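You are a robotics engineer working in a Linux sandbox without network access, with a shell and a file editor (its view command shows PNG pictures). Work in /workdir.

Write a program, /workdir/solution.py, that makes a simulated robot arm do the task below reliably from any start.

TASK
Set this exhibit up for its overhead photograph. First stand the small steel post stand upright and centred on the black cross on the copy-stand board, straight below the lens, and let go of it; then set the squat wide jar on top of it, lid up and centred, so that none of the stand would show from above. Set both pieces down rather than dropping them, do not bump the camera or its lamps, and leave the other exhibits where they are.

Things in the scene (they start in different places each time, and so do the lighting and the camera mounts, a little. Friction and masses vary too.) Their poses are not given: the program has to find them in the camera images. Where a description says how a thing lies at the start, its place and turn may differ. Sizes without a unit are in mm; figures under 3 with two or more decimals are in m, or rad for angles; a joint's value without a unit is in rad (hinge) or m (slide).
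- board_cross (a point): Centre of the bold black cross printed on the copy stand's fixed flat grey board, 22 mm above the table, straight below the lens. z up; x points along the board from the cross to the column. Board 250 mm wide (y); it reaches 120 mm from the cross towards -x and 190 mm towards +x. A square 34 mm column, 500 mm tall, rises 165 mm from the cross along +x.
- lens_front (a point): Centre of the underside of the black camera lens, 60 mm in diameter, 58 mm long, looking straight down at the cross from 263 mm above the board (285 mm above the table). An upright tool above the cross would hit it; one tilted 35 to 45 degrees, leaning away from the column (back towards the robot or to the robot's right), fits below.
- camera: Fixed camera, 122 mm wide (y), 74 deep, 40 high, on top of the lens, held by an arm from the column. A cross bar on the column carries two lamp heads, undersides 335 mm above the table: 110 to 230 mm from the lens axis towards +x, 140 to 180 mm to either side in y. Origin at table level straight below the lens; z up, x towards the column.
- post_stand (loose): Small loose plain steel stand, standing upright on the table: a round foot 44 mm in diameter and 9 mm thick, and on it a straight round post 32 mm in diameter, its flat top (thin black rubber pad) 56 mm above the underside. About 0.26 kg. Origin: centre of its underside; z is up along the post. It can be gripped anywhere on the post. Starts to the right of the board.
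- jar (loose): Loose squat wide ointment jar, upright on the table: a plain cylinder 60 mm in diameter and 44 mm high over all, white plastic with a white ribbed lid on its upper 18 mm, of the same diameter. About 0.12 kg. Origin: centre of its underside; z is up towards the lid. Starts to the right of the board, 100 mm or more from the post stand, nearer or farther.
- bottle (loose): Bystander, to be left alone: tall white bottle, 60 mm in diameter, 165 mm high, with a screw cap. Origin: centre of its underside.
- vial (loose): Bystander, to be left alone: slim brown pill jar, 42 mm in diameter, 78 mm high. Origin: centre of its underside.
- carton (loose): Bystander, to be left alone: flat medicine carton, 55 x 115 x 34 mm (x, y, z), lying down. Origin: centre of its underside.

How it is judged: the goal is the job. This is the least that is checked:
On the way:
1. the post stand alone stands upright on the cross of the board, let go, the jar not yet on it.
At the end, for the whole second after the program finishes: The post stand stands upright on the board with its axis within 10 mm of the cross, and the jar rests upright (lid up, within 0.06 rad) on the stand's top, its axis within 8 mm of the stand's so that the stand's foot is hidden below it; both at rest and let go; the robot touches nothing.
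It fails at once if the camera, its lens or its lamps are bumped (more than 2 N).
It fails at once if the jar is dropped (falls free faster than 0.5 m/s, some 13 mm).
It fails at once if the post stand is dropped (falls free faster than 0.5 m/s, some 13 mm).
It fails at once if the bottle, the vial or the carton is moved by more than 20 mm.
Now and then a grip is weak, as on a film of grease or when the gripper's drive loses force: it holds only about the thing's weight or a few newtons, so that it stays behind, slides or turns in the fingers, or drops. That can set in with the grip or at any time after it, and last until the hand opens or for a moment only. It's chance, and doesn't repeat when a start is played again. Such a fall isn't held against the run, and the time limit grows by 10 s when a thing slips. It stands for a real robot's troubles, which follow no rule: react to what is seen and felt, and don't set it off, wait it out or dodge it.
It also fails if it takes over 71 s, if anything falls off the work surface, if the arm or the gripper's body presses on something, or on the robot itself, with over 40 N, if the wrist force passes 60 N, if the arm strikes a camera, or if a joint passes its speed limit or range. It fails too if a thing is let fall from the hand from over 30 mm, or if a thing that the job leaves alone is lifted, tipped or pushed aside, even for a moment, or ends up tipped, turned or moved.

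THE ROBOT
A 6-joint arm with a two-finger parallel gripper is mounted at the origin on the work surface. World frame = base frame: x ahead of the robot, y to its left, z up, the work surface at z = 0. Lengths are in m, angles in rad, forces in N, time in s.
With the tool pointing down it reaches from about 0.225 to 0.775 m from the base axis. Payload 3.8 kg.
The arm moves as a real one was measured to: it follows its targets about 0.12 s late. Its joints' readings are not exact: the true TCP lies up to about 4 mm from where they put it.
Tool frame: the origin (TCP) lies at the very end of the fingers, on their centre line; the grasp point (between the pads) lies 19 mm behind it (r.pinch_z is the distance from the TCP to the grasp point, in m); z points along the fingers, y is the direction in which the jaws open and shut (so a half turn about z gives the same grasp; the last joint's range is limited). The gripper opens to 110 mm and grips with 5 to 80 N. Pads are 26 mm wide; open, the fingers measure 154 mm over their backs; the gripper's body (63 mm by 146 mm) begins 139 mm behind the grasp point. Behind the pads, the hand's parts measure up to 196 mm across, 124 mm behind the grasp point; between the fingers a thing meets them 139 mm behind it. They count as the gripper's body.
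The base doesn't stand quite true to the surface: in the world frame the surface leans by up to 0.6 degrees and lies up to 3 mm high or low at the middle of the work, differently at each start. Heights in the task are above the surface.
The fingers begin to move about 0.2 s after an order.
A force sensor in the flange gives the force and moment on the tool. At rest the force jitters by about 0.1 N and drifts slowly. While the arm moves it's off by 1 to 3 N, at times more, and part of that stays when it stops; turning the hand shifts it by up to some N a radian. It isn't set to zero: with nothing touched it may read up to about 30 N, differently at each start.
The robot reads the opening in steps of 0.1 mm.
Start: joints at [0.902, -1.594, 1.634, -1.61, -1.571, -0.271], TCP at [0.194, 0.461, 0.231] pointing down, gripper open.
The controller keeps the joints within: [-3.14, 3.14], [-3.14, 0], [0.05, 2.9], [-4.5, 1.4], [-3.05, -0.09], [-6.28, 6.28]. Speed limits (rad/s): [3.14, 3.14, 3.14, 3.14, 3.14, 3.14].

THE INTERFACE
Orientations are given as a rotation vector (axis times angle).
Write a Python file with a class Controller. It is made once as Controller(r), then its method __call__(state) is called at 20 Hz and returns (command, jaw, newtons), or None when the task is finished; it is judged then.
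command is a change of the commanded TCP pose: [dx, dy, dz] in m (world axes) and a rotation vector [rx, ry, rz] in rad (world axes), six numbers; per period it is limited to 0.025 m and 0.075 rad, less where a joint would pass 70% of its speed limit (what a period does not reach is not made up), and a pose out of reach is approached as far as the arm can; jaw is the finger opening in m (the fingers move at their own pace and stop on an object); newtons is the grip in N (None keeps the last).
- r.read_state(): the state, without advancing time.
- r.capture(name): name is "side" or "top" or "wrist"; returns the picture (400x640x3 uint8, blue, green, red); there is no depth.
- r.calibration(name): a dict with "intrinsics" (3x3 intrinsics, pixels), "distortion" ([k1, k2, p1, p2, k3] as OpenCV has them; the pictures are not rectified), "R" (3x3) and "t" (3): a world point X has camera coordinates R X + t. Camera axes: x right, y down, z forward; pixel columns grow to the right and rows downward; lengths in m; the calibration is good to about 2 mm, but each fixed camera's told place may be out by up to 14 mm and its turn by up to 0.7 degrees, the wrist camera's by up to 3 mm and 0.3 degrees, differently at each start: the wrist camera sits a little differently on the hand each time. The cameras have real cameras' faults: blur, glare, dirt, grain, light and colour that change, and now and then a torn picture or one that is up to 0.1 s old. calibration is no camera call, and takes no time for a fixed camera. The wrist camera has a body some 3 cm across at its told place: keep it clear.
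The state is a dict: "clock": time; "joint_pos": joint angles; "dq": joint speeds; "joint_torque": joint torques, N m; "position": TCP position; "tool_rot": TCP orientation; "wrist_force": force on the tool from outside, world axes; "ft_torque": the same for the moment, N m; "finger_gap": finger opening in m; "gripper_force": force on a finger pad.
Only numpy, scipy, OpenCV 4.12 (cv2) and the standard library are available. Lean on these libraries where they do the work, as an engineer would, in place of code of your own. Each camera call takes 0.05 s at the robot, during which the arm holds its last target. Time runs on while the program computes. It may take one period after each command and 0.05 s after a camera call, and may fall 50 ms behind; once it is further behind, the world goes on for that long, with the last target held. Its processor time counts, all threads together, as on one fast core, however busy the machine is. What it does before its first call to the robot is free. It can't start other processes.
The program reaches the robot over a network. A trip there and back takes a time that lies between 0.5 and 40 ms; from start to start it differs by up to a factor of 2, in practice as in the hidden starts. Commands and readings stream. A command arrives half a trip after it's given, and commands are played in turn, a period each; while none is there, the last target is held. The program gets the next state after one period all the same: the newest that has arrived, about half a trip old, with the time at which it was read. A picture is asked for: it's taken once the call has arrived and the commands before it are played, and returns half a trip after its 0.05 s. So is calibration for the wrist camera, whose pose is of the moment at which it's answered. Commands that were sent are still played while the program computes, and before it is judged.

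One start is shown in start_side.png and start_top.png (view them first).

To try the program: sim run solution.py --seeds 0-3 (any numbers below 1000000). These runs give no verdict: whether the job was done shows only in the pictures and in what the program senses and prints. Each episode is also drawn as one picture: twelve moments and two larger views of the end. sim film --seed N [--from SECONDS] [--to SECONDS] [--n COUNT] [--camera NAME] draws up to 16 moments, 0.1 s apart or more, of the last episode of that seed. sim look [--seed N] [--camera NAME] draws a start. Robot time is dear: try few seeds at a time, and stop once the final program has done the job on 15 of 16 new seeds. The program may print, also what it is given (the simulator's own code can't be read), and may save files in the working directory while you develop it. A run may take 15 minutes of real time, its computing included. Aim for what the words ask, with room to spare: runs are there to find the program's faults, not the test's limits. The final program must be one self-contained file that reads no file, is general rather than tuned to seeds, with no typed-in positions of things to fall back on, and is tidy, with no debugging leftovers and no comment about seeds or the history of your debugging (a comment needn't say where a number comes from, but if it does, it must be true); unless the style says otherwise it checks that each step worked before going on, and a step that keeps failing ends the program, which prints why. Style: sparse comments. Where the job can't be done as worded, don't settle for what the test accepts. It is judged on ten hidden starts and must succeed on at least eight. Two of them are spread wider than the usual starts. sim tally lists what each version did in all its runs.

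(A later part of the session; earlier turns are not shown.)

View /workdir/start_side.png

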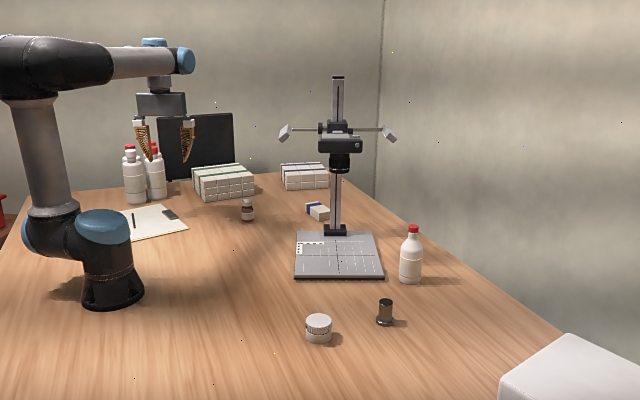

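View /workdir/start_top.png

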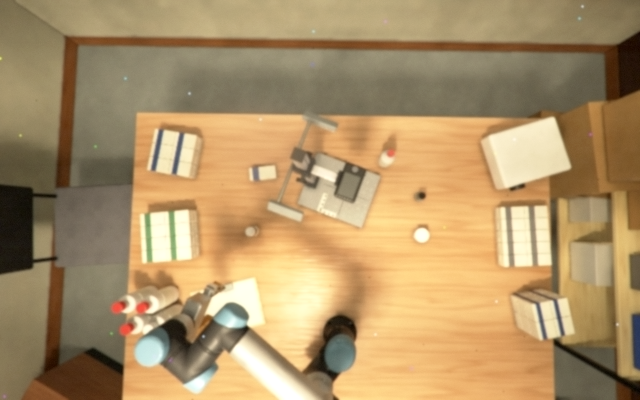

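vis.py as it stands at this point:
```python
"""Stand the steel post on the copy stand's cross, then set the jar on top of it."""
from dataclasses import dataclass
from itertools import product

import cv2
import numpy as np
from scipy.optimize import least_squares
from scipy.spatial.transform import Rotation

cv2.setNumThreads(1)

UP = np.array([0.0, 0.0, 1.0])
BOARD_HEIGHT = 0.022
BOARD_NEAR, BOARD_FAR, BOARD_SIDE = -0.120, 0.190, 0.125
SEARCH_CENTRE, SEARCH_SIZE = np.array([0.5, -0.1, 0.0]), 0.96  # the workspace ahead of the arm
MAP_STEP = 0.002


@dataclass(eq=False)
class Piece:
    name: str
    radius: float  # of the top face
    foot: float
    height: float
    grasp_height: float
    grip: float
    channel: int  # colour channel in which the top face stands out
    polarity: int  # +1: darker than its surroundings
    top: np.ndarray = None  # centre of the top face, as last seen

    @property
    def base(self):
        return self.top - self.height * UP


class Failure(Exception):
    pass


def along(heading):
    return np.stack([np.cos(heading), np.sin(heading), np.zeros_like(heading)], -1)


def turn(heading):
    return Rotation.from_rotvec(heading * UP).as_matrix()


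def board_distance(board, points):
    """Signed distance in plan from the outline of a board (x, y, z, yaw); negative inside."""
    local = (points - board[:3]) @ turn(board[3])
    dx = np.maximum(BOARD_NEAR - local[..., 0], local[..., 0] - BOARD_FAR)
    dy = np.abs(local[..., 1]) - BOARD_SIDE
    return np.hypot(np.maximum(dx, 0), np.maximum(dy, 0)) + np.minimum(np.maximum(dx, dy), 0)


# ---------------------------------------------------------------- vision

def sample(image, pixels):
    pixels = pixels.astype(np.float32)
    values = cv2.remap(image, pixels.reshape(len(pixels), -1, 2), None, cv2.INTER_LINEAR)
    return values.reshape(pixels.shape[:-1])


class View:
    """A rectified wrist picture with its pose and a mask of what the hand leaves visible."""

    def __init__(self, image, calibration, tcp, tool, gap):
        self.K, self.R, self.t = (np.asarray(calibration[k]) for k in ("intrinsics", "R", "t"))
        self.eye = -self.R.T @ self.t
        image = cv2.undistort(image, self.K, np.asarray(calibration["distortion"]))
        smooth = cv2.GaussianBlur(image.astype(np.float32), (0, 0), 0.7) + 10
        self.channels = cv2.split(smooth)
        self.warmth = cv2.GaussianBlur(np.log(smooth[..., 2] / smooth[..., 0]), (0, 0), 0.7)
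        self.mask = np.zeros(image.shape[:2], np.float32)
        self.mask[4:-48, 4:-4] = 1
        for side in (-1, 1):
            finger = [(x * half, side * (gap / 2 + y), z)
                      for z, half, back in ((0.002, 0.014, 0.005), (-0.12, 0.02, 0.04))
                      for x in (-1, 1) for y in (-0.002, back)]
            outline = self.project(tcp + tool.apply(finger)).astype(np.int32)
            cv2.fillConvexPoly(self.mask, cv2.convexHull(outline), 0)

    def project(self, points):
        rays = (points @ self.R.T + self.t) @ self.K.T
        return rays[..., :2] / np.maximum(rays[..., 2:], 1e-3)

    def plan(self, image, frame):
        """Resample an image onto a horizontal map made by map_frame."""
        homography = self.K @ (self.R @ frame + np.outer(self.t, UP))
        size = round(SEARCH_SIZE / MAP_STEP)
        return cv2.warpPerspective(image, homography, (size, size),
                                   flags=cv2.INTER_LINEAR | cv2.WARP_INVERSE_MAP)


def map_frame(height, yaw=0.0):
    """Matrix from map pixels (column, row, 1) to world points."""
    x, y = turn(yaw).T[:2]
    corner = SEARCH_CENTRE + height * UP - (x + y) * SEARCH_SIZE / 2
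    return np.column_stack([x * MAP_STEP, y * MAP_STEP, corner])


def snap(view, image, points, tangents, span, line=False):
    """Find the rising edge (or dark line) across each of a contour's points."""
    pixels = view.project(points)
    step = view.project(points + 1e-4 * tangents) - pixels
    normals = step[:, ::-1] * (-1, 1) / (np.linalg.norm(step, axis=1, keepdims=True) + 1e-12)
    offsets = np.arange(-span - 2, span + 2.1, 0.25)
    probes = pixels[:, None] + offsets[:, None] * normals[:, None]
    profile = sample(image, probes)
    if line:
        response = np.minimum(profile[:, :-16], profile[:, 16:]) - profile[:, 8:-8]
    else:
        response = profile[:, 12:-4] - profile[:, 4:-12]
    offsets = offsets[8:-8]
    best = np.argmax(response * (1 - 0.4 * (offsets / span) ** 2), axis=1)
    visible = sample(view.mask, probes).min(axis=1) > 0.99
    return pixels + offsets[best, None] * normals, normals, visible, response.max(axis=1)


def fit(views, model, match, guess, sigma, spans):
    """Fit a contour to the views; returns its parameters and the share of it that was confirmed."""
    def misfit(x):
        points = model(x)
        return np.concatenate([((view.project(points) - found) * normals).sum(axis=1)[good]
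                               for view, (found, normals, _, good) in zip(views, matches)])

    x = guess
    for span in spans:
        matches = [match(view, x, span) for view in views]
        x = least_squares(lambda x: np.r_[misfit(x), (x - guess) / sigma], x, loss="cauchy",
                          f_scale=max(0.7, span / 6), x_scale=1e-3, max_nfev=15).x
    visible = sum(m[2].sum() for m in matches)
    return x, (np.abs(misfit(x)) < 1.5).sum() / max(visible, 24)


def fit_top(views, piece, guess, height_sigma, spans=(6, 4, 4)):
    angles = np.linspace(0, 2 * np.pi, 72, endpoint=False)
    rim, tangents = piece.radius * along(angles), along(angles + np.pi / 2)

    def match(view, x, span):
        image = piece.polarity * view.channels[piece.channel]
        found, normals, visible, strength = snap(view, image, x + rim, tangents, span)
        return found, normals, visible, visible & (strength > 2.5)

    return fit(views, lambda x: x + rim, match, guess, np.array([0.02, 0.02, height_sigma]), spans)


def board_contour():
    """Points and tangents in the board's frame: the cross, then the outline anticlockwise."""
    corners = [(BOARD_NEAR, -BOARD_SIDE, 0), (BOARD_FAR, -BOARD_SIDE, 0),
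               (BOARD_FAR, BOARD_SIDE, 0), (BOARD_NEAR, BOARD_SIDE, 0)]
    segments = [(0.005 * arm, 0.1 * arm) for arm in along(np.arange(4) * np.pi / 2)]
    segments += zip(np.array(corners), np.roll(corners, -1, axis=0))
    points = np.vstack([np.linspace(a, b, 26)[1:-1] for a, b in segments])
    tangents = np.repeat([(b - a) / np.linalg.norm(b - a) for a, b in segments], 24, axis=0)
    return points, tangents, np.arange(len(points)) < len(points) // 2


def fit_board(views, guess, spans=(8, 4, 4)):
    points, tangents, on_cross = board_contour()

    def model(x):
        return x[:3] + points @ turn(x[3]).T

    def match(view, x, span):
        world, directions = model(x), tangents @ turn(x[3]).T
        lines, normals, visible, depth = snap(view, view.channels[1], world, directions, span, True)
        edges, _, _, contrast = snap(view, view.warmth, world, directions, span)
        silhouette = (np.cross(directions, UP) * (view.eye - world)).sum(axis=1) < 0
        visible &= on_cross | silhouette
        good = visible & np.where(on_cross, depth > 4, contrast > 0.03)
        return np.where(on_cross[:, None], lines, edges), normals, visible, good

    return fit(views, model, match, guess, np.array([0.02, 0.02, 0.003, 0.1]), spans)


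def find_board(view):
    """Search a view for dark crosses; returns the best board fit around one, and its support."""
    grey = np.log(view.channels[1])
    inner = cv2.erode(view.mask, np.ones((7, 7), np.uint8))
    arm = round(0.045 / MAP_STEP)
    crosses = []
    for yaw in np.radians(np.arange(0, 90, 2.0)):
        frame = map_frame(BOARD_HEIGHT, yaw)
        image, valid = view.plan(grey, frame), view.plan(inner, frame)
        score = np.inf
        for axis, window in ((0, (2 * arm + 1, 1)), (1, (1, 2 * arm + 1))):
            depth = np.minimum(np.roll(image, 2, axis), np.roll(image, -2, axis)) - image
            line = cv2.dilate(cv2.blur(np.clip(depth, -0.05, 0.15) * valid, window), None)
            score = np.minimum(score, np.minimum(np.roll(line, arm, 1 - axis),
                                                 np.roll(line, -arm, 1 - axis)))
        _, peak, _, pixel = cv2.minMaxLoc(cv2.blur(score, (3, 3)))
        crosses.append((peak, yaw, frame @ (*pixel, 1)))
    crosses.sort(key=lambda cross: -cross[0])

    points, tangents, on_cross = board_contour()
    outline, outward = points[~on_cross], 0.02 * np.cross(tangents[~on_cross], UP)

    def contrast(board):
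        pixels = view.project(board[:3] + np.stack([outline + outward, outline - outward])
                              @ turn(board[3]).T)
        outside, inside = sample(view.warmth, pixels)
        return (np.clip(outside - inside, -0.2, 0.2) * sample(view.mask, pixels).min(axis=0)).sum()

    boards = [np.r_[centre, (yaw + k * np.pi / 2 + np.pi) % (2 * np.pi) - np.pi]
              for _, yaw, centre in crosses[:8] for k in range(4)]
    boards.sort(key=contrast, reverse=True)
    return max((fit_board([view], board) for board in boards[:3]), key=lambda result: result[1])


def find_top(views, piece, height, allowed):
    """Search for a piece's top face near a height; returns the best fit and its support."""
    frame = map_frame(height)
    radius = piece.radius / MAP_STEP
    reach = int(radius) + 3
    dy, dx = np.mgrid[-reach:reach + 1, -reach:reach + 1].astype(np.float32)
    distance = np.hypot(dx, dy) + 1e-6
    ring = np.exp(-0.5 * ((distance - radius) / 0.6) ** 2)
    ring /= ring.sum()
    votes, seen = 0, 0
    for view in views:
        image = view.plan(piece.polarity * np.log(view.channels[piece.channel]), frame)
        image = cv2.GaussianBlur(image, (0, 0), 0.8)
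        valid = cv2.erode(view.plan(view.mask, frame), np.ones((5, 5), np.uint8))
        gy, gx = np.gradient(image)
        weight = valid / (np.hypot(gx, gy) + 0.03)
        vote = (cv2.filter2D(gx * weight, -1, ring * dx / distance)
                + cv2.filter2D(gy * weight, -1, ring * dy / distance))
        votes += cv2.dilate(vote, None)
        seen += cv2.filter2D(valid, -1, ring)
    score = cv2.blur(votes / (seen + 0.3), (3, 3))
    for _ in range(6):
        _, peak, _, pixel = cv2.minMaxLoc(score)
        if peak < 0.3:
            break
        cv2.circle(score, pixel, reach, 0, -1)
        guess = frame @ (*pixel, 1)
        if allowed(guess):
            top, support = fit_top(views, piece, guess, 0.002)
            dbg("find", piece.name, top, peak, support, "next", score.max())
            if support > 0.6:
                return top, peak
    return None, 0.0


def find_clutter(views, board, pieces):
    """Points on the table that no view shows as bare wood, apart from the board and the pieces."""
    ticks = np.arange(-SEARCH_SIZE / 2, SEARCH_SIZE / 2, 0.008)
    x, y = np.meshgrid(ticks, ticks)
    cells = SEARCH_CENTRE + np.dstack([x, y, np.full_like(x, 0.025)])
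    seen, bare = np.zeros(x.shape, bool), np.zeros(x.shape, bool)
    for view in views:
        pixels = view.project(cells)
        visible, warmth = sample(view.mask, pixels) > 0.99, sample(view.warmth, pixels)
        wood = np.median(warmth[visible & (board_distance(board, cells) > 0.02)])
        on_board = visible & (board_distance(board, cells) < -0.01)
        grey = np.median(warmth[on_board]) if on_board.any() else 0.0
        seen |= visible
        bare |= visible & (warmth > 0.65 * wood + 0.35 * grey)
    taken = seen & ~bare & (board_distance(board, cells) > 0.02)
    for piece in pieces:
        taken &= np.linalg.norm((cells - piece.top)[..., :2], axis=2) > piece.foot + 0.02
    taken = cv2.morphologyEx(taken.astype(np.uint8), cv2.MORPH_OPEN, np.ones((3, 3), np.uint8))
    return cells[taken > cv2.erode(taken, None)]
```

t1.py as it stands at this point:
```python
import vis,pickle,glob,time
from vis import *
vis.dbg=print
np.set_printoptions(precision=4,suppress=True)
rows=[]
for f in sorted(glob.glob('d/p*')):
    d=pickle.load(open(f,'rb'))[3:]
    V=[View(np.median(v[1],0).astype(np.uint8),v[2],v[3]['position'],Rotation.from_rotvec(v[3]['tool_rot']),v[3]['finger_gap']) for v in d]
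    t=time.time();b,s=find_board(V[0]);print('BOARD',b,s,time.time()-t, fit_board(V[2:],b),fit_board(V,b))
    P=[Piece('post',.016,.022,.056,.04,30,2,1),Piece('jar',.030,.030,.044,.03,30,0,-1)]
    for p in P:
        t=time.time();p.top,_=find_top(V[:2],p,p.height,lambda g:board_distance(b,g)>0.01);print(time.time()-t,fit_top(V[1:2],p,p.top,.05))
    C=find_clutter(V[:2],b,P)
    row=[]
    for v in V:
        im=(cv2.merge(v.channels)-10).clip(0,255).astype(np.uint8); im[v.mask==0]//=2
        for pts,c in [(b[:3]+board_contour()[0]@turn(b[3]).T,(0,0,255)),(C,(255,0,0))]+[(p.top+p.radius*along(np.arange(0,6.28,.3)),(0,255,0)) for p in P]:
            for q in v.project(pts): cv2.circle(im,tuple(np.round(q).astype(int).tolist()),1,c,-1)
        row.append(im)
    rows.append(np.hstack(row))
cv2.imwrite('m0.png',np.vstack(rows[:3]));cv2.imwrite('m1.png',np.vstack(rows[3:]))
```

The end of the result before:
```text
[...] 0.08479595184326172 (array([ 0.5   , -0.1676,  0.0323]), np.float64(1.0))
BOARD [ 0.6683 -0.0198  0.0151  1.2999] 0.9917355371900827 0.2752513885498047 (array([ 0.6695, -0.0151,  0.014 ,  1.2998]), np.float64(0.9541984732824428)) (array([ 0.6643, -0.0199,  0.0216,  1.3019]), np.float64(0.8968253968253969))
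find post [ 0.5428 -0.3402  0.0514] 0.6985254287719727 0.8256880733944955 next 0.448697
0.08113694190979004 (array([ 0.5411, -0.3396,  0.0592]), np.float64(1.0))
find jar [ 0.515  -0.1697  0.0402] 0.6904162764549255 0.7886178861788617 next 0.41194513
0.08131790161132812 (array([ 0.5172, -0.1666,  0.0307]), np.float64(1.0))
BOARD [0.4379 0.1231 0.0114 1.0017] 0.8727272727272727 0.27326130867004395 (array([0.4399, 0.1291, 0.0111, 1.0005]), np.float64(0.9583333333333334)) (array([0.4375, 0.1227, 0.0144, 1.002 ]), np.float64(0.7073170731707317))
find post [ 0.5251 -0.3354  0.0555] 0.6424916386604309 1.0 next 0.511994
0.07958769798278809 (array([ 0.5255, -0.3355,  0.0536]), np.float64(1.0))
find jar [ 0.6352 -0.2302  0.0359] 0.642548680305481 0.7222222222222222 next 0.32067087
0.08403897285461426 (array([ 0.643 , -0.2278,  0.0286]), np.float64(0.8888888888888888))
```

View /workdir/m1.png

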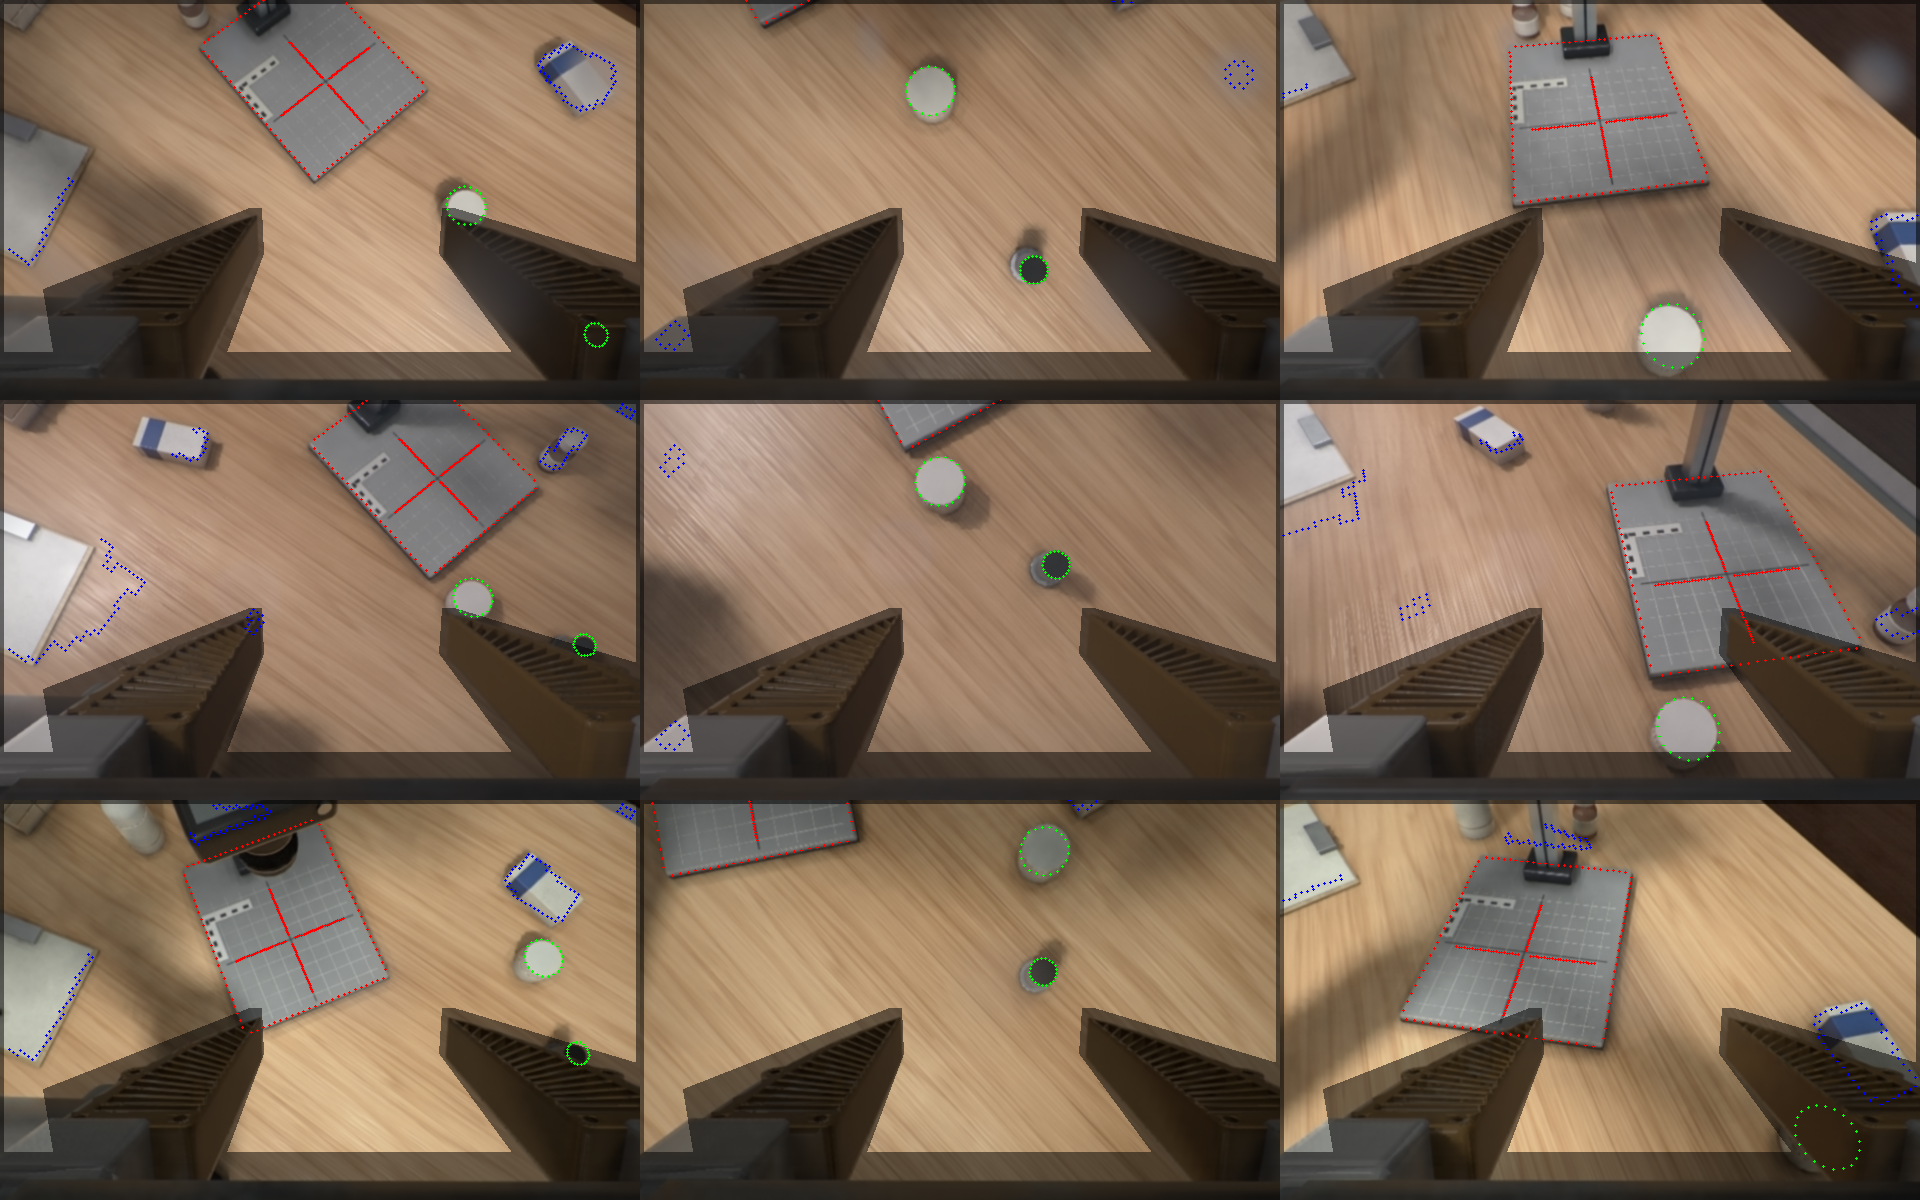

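```bash
cd /workdir; python3 - <<'E'
s=open('vis.py').read()
s=s.replace("((0.002, 0.014, 0.005), (-0.12, 0.02, 0.04))","((0.002, 0.014, 0.005), (-0.13, 0.018, 0.055))")
a=s.index("def find_top"); b=s.index("def find_clutter")
s=s[:a]+'''def find_top(views, piece, height, allowed):
    """Search for a piece's top face near a height; returns its score and its centre, or None."""
    frame = map_frame(height)
    radius = piece.radius / MAP_STEP
    reach = int(radius) + 3
    dy, dx = np.mgrid[-reach:reach + 1, -reach:reach + 1].astype(np.float32)
    distance = np.hypot(dx, dy) + 1e-6
    ring = np.exp(-0.5 * ((distance - radius) / 0.6) ** 2)
    ring /= ring.sum()
    disc = np.float32(distance < radius - 2)
    disc /= disc.sum()
    votes, seen = 0, 0
    for view in views:
        image = view.plan(piece.polarity * np.log(view.channels[piece.channel]), frame)
        image = cv2.GaussianBlur(image, (0, 0), 0.8)
        valid = cv2.erode(view.plan(view.mask, frame), np.ones((5, 5), np.uint8))
        gy, gx = np.gradient(image)
        slope = np.hypot(gx, gy)
        weight = valid / (slope + 0.03)
        vote = (cv2.filter2D(gx * weight, -1, ring * dx / distance)
                + cv2.filter2D(gy * weight, -1, ring * dy / distance)
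                - 0.5 * cv2.filter2D(slope * weight, -1, disc))
        votes += cv2.dilate(vote, np.ones((5, 5), np.uint8))
        seen += cv2.filter2D(valid, -1, ring)
    score = cv2.blur(votes / (seen + 0.3), (5, 5))
    while True:
        _, peak, _, pixel = cv2.minMaxLoc(score)
        if peak < 0.35:
            return 0.0, None
        cv2.circle(score, pixel, reach, 0, -1)
        guess = frame @ (*pixel, 1)
        if allowed(guess):
            rim = guess + piece.radius * along(np.arange(0, 2 * np.pi, 0.2))
            view = max(reversed(views), key=lambda v: sample(v.mask, v.project(rim)).sum())
            top, support = fit_top([view], piece, guess, 0.002)
            dbg("find", piece.name, top, peak, support, "next", score.max())
            if support > 0.7:
                return peak, top


'''+s[b:]
open('vis.py','w').write(s)
E
cat > mot.py <<'E'


# ---------------------------------------------------------------- planning
# A pose is (x, y, z, heading, tilt): the grasp point, the direction in which the fingers
# point in plan, and their lean from the vertical. The jaws stay level, the wrist camera on top.

TILT = np.radians(45)
TRAVEL_HEIGHT = 0.22  # clears the bottle
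CARRY_GAP = 0.018
SURVEY_POSES = np.array([(0.31, -0.05, 0.44, 0.65, 0.36), (0.42, -0.46, 0.32, 1.1, 0.35),
                         (0.33, -0.30, 0.36, 0.2, 0.3), (0.38, -0.28, 0.38, 1.4, 0.35)])


def make_pose(point, heading):
    return np.r_[point, heading, TILT]


def shifted(pose, back=0.0, up=0.0):
    return np.r_[pose[:3] - back * along(pose[3]) + up * UP, pose[3:]]


def stand_off(pose):
    return shifted(pose, 0.06, 0.065)


def overhead(pose):
    return shifted(pose, 0.11, TRAVEL_HEIGHT - pose[2])


def tool_rotation(pose):
    return Rotation.from_euler("ZY", np.stack([pose[..., 3], np.pi - pose[..., 4]], -1))


def hand_spheres(gap):
    """The hand and wrist as spheres (x, y, z, radius) about the grasp point, in tool axes."""
    spheres = [(0, side * (gap / 2 + 0.1 * z), 0.008 - z, 0.014)
               for side in (-1, 1) for z in (0, 0.025, 0.05, 0.075, 0.1)]
    spheres += [(0, y, -0.124, 0.03) for y in np.linspace(-0.07, 0.07, 5)]
    spheres += [(0, y, -0.17, 0.045) for y in (-0.04, 0, 0.04)]
    return np.array(spheres + [(-0.067, 0.018, -0.202, 0.022), (0, 0, -0.25, 0.05), (0, 0, -0.34, 0.07)])


class Planner:
    """Chooses headings and routes that keep the hand clear of what has been seen."""

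    def __init__(self, board, clutter, other):
        self.board = board
        x, y, table = board[:3] - BOARD_HEIGHT * UP
        column = board[:3] + 0.165 * along(board[3])
        # Upright cylinders: x, y, radius, bottom, top.
        self.solids = np.array([(x, y, 0.03, table + 0.285, 0.35), (x, y, 0.072, table + 0.343, 0.4),
                                (*column[:2], 0.045, 0, 0.53),
                                (*other.top[:2], other.foot, 0, other.top[2])])
        self.unknown = np.array([(*p[:2], 0.004, 0, 0.165) for p in clutter]).reshape(-1, 5)
        self.headings = board[3] + np.radians(np.arange(-60, 31, 10))

    @staticmethod
    def place(poses, spheres):
        return poses[:, None, :3] + spheres[:, :3] @ tool_rotation(poses).inv().as_matrix()

    def clearance(self, poses, spheres, cylinders):
        centres = self.place(poses, spheres)[:, :, None]
        x, y, radius, bottom, top = cylinders.T
        side = np.hypot(centres[..., 0] - x, centres[..., 1] - y) - radius
        level = np.maximum(bottom - centres[..., 2], centres[..., 2] - top)
        distance = np.where(level > 0, np.hypot(np.maximum(side, 0), level), side)
        return (distance - spheres[:, 3:]).min(initial=1.0)

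    def cost(self, poses, spheres):
        near = np.linalg.norm(self.unknown[:, None, :2] - poses[:, :2], axis=2).min(axis=1) < 0.25
        return (100 * max(0.025 - self.clearance(poses, spheres, self.solids), 0)
                + 25 * max(0.03 - self.clearance(poses, spheres, self.unknown[near]), 0))

    def work_pose(self, point, gap, preferred):
        """The pose in which to grip or let go at a point."""
        spheres = hand_spheres(gap)

        def approach(pose):
            return np.array([pose, shifted(pose, up=CARRY_GAP), stand_off(pose),
                             (stand_off(pose) + overhead(pose)) / 2, overhead(pose)])

        def cost(pose):
            centres = self.place(approach(pose), spheres)
            wrist = np.linalg.norm(centres[:, -1, :2], axis=1)
            edge = np.maximum(board_distance(self.board, centres), centres[..., 2] - self.board[2])
            return (self.cost(approach(pose), spheres) + 0.3 * abs(pose[3] - preferred)
                    + 100 * max(0.012 - (edge - spheres[:, 3]).min(), 0)
                    + 20 * max(0.30 - wrist.min(), wrist.max() - 0.74, 0))

        pose = min((make_pose(point, heading) for heading in self.headings), key=cost)
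        dbg("work_pose", pose, cost(pose), self.clearance(approach(pose), spheres, self.solids), self.clearance(approach(pose), spheres, self.unknown))
        if self.clearance(approach(pose), spheres, self.solids[:3]) < 0.005:
            raise Failure("a piece cannot be reached without touching the copy stand")
        return pose

    def route(self, start, end, piece):
        """Poses from start to end, bowed sideways as far as is needed to pass obstacles."""
        spheres = np.vstack([hand_spheres(2 * piece.radius), (0.014, 0, 0.014, piece.foot + 0.005)])
        s = np.linspace(0, 1, 41)[:, None]
        across = np.r_[np.cross(UP, (end - start)[:3]), 0, 0]
        across /= np.linalg.norm(across) + 1e-9

        def bowed(bow):
            return start + s * (end - start) + bow * np.sin(np.pi * s) * across

        return bowed(min(np.linspace(-0.14, 0.14, 15),
                         key=lambda bow: self.cost(bowed(bow)[4:-3:3], spheres) + 2 * abs(bow)))


# ---------------------------------------------------------------- motion

class Setback(Exception):
    """A step did not work, and the piece should be tried again."""


class Arm:
    """Motion primitives; each is a generator of one command per control period."""

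    PERIOD = 0.05

    def __init__(self, robot):
        self.robot = robot
        self.state = robot.read_state()
        self.tcp, self.tool = self.measured()
        forward = self.tool.apply([-1, 0, 0])
        self.pose = np.r_[self.grasp_point(), np.arctan2(forward[1], forward[0]), 0.0]
        self.jaw, self.grip = 0.11, 30.0

    def measured(self):
        return np.array(self.state["position"]), Rotation.from_rotvec(np.array(self.state["tool_rot"]))

    def grasp_point(self):
        tcp, tool = self.measured()
        return tcp - tool.apply(self.robot.pinch_z * UP)

    @property
    def force(self):
        return np.array(self.state["wrist_force"])

    @property
    def gap(self):
        return self.state["finger_gap"]

    def step(self, pose):
        tool = tool_rotation(pose)
        tcp = pose[:3] + tool.apply(self.robot.pinch_z * UP)
        command = np.r_[tcp - self.tcp, (tool * self.tool.inv()).as_rotvec()]
        self.pose, self.tcp, self.tool = pose, tcp, tool
        yield command, self.jaw, self.grip

    def wait(self, periods):
        for _ in range(periods):
            yield from self.step(self.pose)

    def settle(self):
        """Come to rest, making up whatever the speed limits cut off."""
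        for _ in range(8):
            yield from self.wait(4)
            for _ in range(20):
                if np.abs(self.state["dq"]).max() < 0.01:
                    break
                yield from self.wait(1)
            tcp, tool = self.measured()
            if np.linalg.norm(tcp - self.tcp) < 0.001 and (tool * self.tool.inv()).magnitude() < 0.004:
                return
            dbg("resync", tcp - self.tcp)
            self.tcp, self.tool = tcp, tool
        raise Failure("the arm does not reach its target")

    def move(self, *poses, speed=0.35, stop=None):
        """Move smoothly through the poses; returns False if stop() cut the move short."""
        path = np.array([self.pose, *poses])
        legs = np.diff(path, axis=0)
        durations = np.maximum(np.linalg.norm(legs[:, :3], axis=1) / speed,
                               np.linalg.norm(legs[:, 3:], axis=1) / 0.8)
        times = np.r_[0, np.cumsum(durations + 1e-6)]
        ticks = np.arange(-6, times[-1] / self.PERIOD + 7) * self.PERIOD
        window = np.hanning(9)[1:-1]
        smooth = [np.convolve(np.interp(ticks, times, c), window / window.sum(), "valid") for c in path.T]
        for pose in np.transpose(smooth)[1:]:
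            yield from self.step(pose)
            if stop and stop():
                yield from self.halt()
                return False
        yield from self.settle()
        return True

    def halt(self):
        """Take the target back to where the arm was last seen."""
        target = np.r_[self.grasp_point(), self.pose[3:]]
        for pose in np.linspace(self.pose, target, 3)[1:]:
            yield from self.step(pose)
        yield from self.settle()

    def bump_guard(self, newtons):
        rest = self.force
        return lambda: np.linalg.norm(self.force - rest) > newtons

    def set_jaw(self, opening):
        self.jaw = opening
        yield from self.wait(6)
        for _ in range(20):
            before = self.gap
            yield from self.wait(2)
            if abs(self.gap - before) < 0.0003:
                return

    def lower(self, expected):
        """Lower the hand until its load bears on something; returns whether that was felt."""
        floor = self.pose[2] - expected - 0.009
        if expected > 0.012:
            yield from self.move(shifted(self.pose, up=0.008 - expected), speed=0.03,
                                 stop=self.bump_guard(6))
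        rest = self.force[2]
        while self.pose[2] > floor:
            yield from self.step(shifted(self.pose, up=-0.0004))
            dbg("lower", round(self.pose[2]-floor-.009,4), self.force[2] - rest, quiet=True)
            if self.force[2] - rest > 6:
                dbg("contact", self.grasp_point()[2] - floor - .009)
                yield from self.halt()
                dbg("rest force", self.force[2] - rest)
                return True
        yield from self.settle()
        return False

    def look(self):
        # The median of three pictures removes grain and a torn frame.
        a, b, c = (self.robot.capture("wrist") for _ in range(3))
        image = np.maximum(np.minimum(a, b), np.minimum(np.maximum(a, b), c))
        return View(image, self.robot.calibration("wrist"), *self.measured(), self.gap)


# ---------------------------------------------------------------- the job

class Controller:
    ATTEMPTS = 4
    TOLERANCE = 0.004

    def __init__(self, r):
        self.arm = Arm(r)
        self.post = Piece("post stand", 0.016, 0.022, 0.056, 0.040, 30.0, channel=2, polarity=1)
        self.jar = Piece("jar", 0.0293, 0.030, 0.044, 0.031, 25.0, channel=0, polarity=-1)
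        self.board = self.clutter = None
        self.job = self.run()

    def __call__(self, state):
        self.arm.state = state
        try:
            return next(self.job, None)
        except Failure as failure:
            print(f"Stopped: {failure}.")
            return None

    def run(self):
        yield from self.survey()
        for piece in (self.post, self.jar):
            for _ in range(self.ATTEMPTS):
                try:
                    yield from self.transfer(piece)
                    break
                except Setback as setback:
                    print(f"The {piece.name} {setback}.")
                    yield from self.find_again(piece)
            else:
                raise Failure(f"the {piece.name} was not set up in {self.ATTEMPTS} attempts")
        print("The stand is on the cross and the jar is centred on it.")

    def survey(self):
        arm, views = self.arm, []
        # Draw in and rise before swinging past the lamps.
        inward = arm.pose.copy()
        inward[:2] *= 0.33 / np.linalg.norm(inward[:2])
        inward[2] = SURVEY_POSES[0, 2]
        midway = (inward + SURVEY_POSES[0]) / 2
        midway[:2] *= 0.34 / np.linalg.norm(midway[:2])
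        for pose in SURVEY_POSES:
            yield from arm.move(*([] if views else [inward, midway]), pose, speed=0.38)
            views.append(arm.look())
            if self.board is None:
                board, support = find_board(views[-1])
                dbg("board", board, support)
                self.board = board if support > 0.65 else None
            if self.board is None or len(views) < 2:
                continue
            for piece in (self.post, self.jar):
                _, piece.top = find_top(views, piece, self.board[2] - BOARD_HEIGHT + piece.height,
                                        lambda p: board_distance(self.board, p) > 0.01)
            if self.post.top is not None and self.jar.top is not None:
                self.clutter = find_clutter(views, self.board, (self.post, self.jar))
                return
        missing = "board" if self.board is None else "post stand" if self.post.top is None else "jar"
        raise Failure(f"the {missing} was not found")

    def transfer(self, piece):
        other = self.jar if piece is self.post else self.post
        planner = Planner(self.board, self.clutter, other)
        opening = 2 * piece.radius + 0.03
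        goal = planner.work_pose(self.seat(piece) + piece.grasp_height * UP, opening, self.board[3] - 0.17)
        grasp = planner.work_pose(piece.base + piece.grasp_height * UP, opening, goal[3] - 0.17)
        yield from self.pick(piece, grasp, opening)
        try:
            yield from self.carry(piece, goal, planner)
        finally:
            pass
        yield from self.let_go(opening)
        self.verify(piece)

    def seat(self, piece):
        return self.board[:3] if piece is self.post else self.post.top

    def pick(self, piece, grasp, opening):
        arm = self.arm
        arm.jaw, arm.grip = opening, piece.grip
        path = [overhead(grasp), stand_off(grasp)]
        if arm.pose[2] < TRAVEL_HEIGHT - 0.01:
            path.insert(0, shifted(arm.pose, 0.05, TRAVEL_HEIGHT - arm.pose[2]))
        yield from arm.move(*path)
        view = arm.look()
        _, top = find_top([view], piece, piece.top[2], lambda p: np.linalg.norm(p - piece.top) < 0.03)
        if top is None:
            raise Setback("is not where it was seen")
        piece.top, s = fit_top([view], piece, top, 0.004)
        dbg("close", piece.top, s)
        grasp = make_pose(piece.base + piece.grasp_height * UP, grasp[3])
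        yield from arm.move(grasp, speed=0.08, stop=arm.bump_guard(8))
        dbg("at grasp", fit_top([arm.look()], piece, piece.top, 0.02))
        yield from arm.set_jaw(0.0)
        dbg("gripped", arm.gap, arm.state["gripper_force"], fit_top([arm.look()], piece, piece.top, 0.02))

    def held(self, piece, view):
        top, s = fit_top([view], piece, self.arm.pose[:3] + (piece.height - piece.grasp_height) * UP, 0.02, (12, 6, 4))
        dbg("held", (top - self.arm.pose[:3]) @ turn(self.arm.pose[3]), s, self.arm.gap, self.arm.force)
        return top

    def carry(self, piece, goal, planner):
        arm = self.arm
        level = self.board[2] + CARRY_GAP + piece.grasp_height
        yield from arm.move(shifted(arm.pose, up=level - arm.pose[2]), speed=0.1)
        self.held(piece, arm.look())
        end = shifted(goal, 0.08 if piece is self.jar else 0, level - goal[2])
        yield from arm.move(*planner.route(arm.pose, end, piece), speed=0.2)
        if piece is self.jar:
            view = arm.look()
            self.held(piece, view)
            dbg("post from staging", fit_top([view], self.post, self.post.top, 0.02), fit_board([view], self.board))
            yield from arm.move(shifted(goal, 0.08, CARRY_GAP), speed=0.15)
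            self.held(piece, arm.look())
            yield from arm.move(shifted(goal, 0, CARRY_GAP), speed=0.15)
        view = arm.look()
        top = self.held(piece, view)
        self.track_board(view, piece is self.jar)
        error = self.seat(piece) + piece.height * UP - top
        dbg("error", error)
        yield from arm.move(arm.pose + np.r_[error[:2], 0, 0, 0], speed=0.05)
        yield from arm.lower(-error[2])
        self.held(piece, arm.look())

    def track_board(self, view, with_post):
        board, s = fit_board([view], self.board, (14, 6, 4))
        dbg("board", board, s)
        if with_post:
            self.post.top = self.post.top + (board - self.board)[:3]
        self.board = board

    def let_go(self, opening):
        yield from self.arm.set_jaw(opening)
        yield from self.arm.move(stand_off(self.arm.pose), speed=0.15)

    def verify(self, piece):
        view = self.arm.look()
        self.track_board(view, piece is self.jar)
        want = self.seat(piece) + piece.height * UP
        piece.top, s = fit_top([view], piece, want, 0.0002, (12, 6, 4))
        dbg("VERIFY", piece.name, (piece.top - want) * 1000, s, "free", (fit_top([view], piece, want, 0.02)[0] - want) * 1000)

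    def find_again(self, piece):
        raise Failure("todo")
        yield
E
cat > hooks.py <<'E'

import pickle as _pk, time as _t
np.set_printoptions(precision=4,suppress=True,linewidth=200,legacy='1.25')
_L={'views':[],'log':[],'states':[]}; _C=[]; _N='r/%d.pkl'%(_t.time()*1000)
def dbg(*a,quiet=False):
    t=round(_C[0].arm.state['clock'],2); _L['log'].append((t,)+a)
    if not quiet: print(t,*a)
_vi=View.__init__
def _v(s,image,cal,tcp,tool,gap):
    _L['views'].append((image,cal,tcp,tool.as_rotvec(),gap)); _vi(s,image,cal,tcp,tool,gap)
View.__init__=_v
_cc=Controller.__call__
def _c(s,st):
    if not _C: _C.append(s)
    _L['states'].append(dict(st,jaw=s.arm.jaw))
    o=None
    try: o=_cc(s,st)
    finally:
        if o is None: _pk.dump(_L,open(_N,'wb')); print(_N)
    return o
Controller.__call__=_c
E
mkdir -p r; sed -i "s/p.top,_=find_top/_,p.top=find_top/; s/'jar',.030/'jar',.0293/" t1.py; python3 t1.py | grep find; cat vis.py mot.py hooks.py > dev.py; sim run dev.py --seeds 0
```

```text
find post [ 0.6179 -0.1593  0.0558] 0.553643524646759 1.0 next 0.2876539
find jar [ 0.4409 -0.2505  0.0513] 0.6122254133224487 1.0 next 0.23755658
find post [ 0.6421 -0.2335  0.0566] 0.6091560125350952 1.0 next 0.3361769
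find jar [ 0.395  -0.2663  0.0442] 0.6369225978851318 1.0 next 0.3227527
find post [ 0.4263 -0.327   0.0551] 0.5665493011474609 1.0 next 0.34126592
find jar [ 0.5217 -0.1992  0.0375] 0.6298456788063049 1.0 next 0.21319108
find post [ 0.4375 -0.4097  0.0562] 0.5642926692962646 1.0 next 0.33342713
find jar [ 0.498  -0.1709  0.044 ] 0.5804915428161621 1.0 next 0.2997636
find post [ 0.5418 -0.3398  0.0566] 0.5794838070869446 1.0 next 0.2888909
find jar [ 0.5148 -0.1701  0.043 ] 0.6347392797470093 1.0 next 0.33995453
find post [ 0.5251 -0.3354  0.0555] 0.48388978838920593 1.0 next 0.378775
find jar [ 0.6368 -0.23    0.042 ] 0.5774444937705994 0.9166666666666666 next 0.29488888
seed 0: ran (34.81 s, 0.66 s of it while the program computed)
  peaks (forces smoothed over 0.04 s; joint_speed as a share of its limit): {'wrist_N': 8.25, 'joint_speed': 0.62}
  printed:
    2.39 board [0.4816 0.1034 0.0233 1.0002] 0.94375
    4.72 find post stand [ 0.617  -0.1592  0.0572] 0.5050778388977051 1.0 next 0.32270497
    4.72 find jar [ 0.4426 -0.2516  0.0482] 0.5798225998878479 1.0 next 0.19622089
    4.72 work_pose [0.4816 0.1034 0.0633 1.0002 0.7854] 0.05100000000000001 0.04675095747556173 0.07190243949646839
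    4.72 work_pose [ 0.617  -0.1592  0.0412  0.8257  0.7854] 0.0013598775598298806 0.07527333332188625 0.06481490424364705
    6.86 find post stand [ 0.6204 -0.1618  0.0605] 0.5905696153640747 1.0 next 0.2872646
    6.86 close [ 0.6202 -0.1619  0.0608] 1.0
    8.75 at grasp (array([ 0.6214, -0.1613,  0.0595]), 1.0)
    9.48 gripped 0.029376 29.9811485336896 (array([ 0.6212, -0.1617,  0.0606]), 1.0)
    10.62 held [ 0.0006 -0.0004  0.0155] 0.9642857142857143 0.029376 [  9.6981  13.8834 -22.9225]
    12.85 held [ 0.0002 -0.0003  0.0163] 0.9642857142857143 0.029376 [  9.0185  14.1134 -22.725 ]
    12.85 board [0.4828 0.1021 0.0221 1.0109] 0.651685393258427
    12.85 error [ 0.0009 -0.0012 -0.0194]
    14.98 contact 0.005419921914299604
    15.28 rest force 3.4144454090884366
    15.28 held [ 0.0003 -0.0005  0.0168] 0.9642857142857143 0.029376 [  9.2964  13.6631 -18.8243]
    17.27 board [0.4828 0.1024 0.0218 1.0084] 0.7627118644067796
    17.27 VERIFY post stand [2.1164 2.1544 0.0781] 0.9861111111111112 free [-0.4825 -1.0998  6.7751]
    17.27 work_pose [0.4849 0.1046 0.1089 1.0084 0.7854] 1.3591995457500605 0.011918004542499396 0.07782705361766497
    17.27 work_pose [ 0.4426 -0.2516  0.0352  0.8339  0.7854] 0.0013598775598298806 0.2939892448790692 0.2573147593492267
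    19.75 find jar [ 0.442  -0.2505  0.0444] 0.5531598329544067 0.9722222222222222 next 0.22828762
    19.75 close [ 0.442  -0.2505  0.0445] 0.9861111111111112
    21.68 at grasp (array([ 0.4425, -0.2505,  0.0439]), 0.9583333333333334)
    22.42 gripped 0.0578 24.98568539696862 (array([ 0.4432, -0.2505,  0.0432]), 1.0)
    23.55 held [ 0.0008 -0.0008  0.0116] 1.0 0.0578 [  9.8304  13.5983 -21.2373]
    25.73 held [ 0.0007 -0.0008  0.0118] 1.0 0.0578 [  8.5701  13.5276 -20.4143]
    25.73 post from staging (array([0.4829, 0.1006, 0.0835]), 0.9583333333333334) (array([0.4831, 0.1037, 0.0215, 0.9973]), 0.63125)
    26.87 held [ 0.0007 -0.0008  0.0117] 1.0 0.0578 [  8.3613  13.1041 -21.9288]
    28.2 held [ 0.0008 -0.0008  0.0114] 1.0 0.0578 [  8.1673  13.7381 -21.7228]
    28.2 board [0.481  0.1032 0.0222 0.9981] 0.5053763440860215
    28.2 error [-0.0029  0.0006 -0.016 ]
    30.98 contact -0.00024446437441934775
    31.28 rest force 2.674088852412165
    31.28 held [ 0.0007 -0.0009  0.0119] 0.9523809523809523 0.0578 [ 10.0255  13.8201 -19.2913]
    33.27 board [0.4822 0.1024 0.0222 1.0075] 0.6776859504132231
    33.27 VERIFY jar [-1.4499  1.2145  0.0103] 0.9861111111111112 free [-1.6011  1.0692  0.3251]
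    The stand is on the cross and the jar is centred on it.
    r/1799215042028.pkl
seed 0 drawn, picture: /workdir/pics/film_9_0.png
1 run
```

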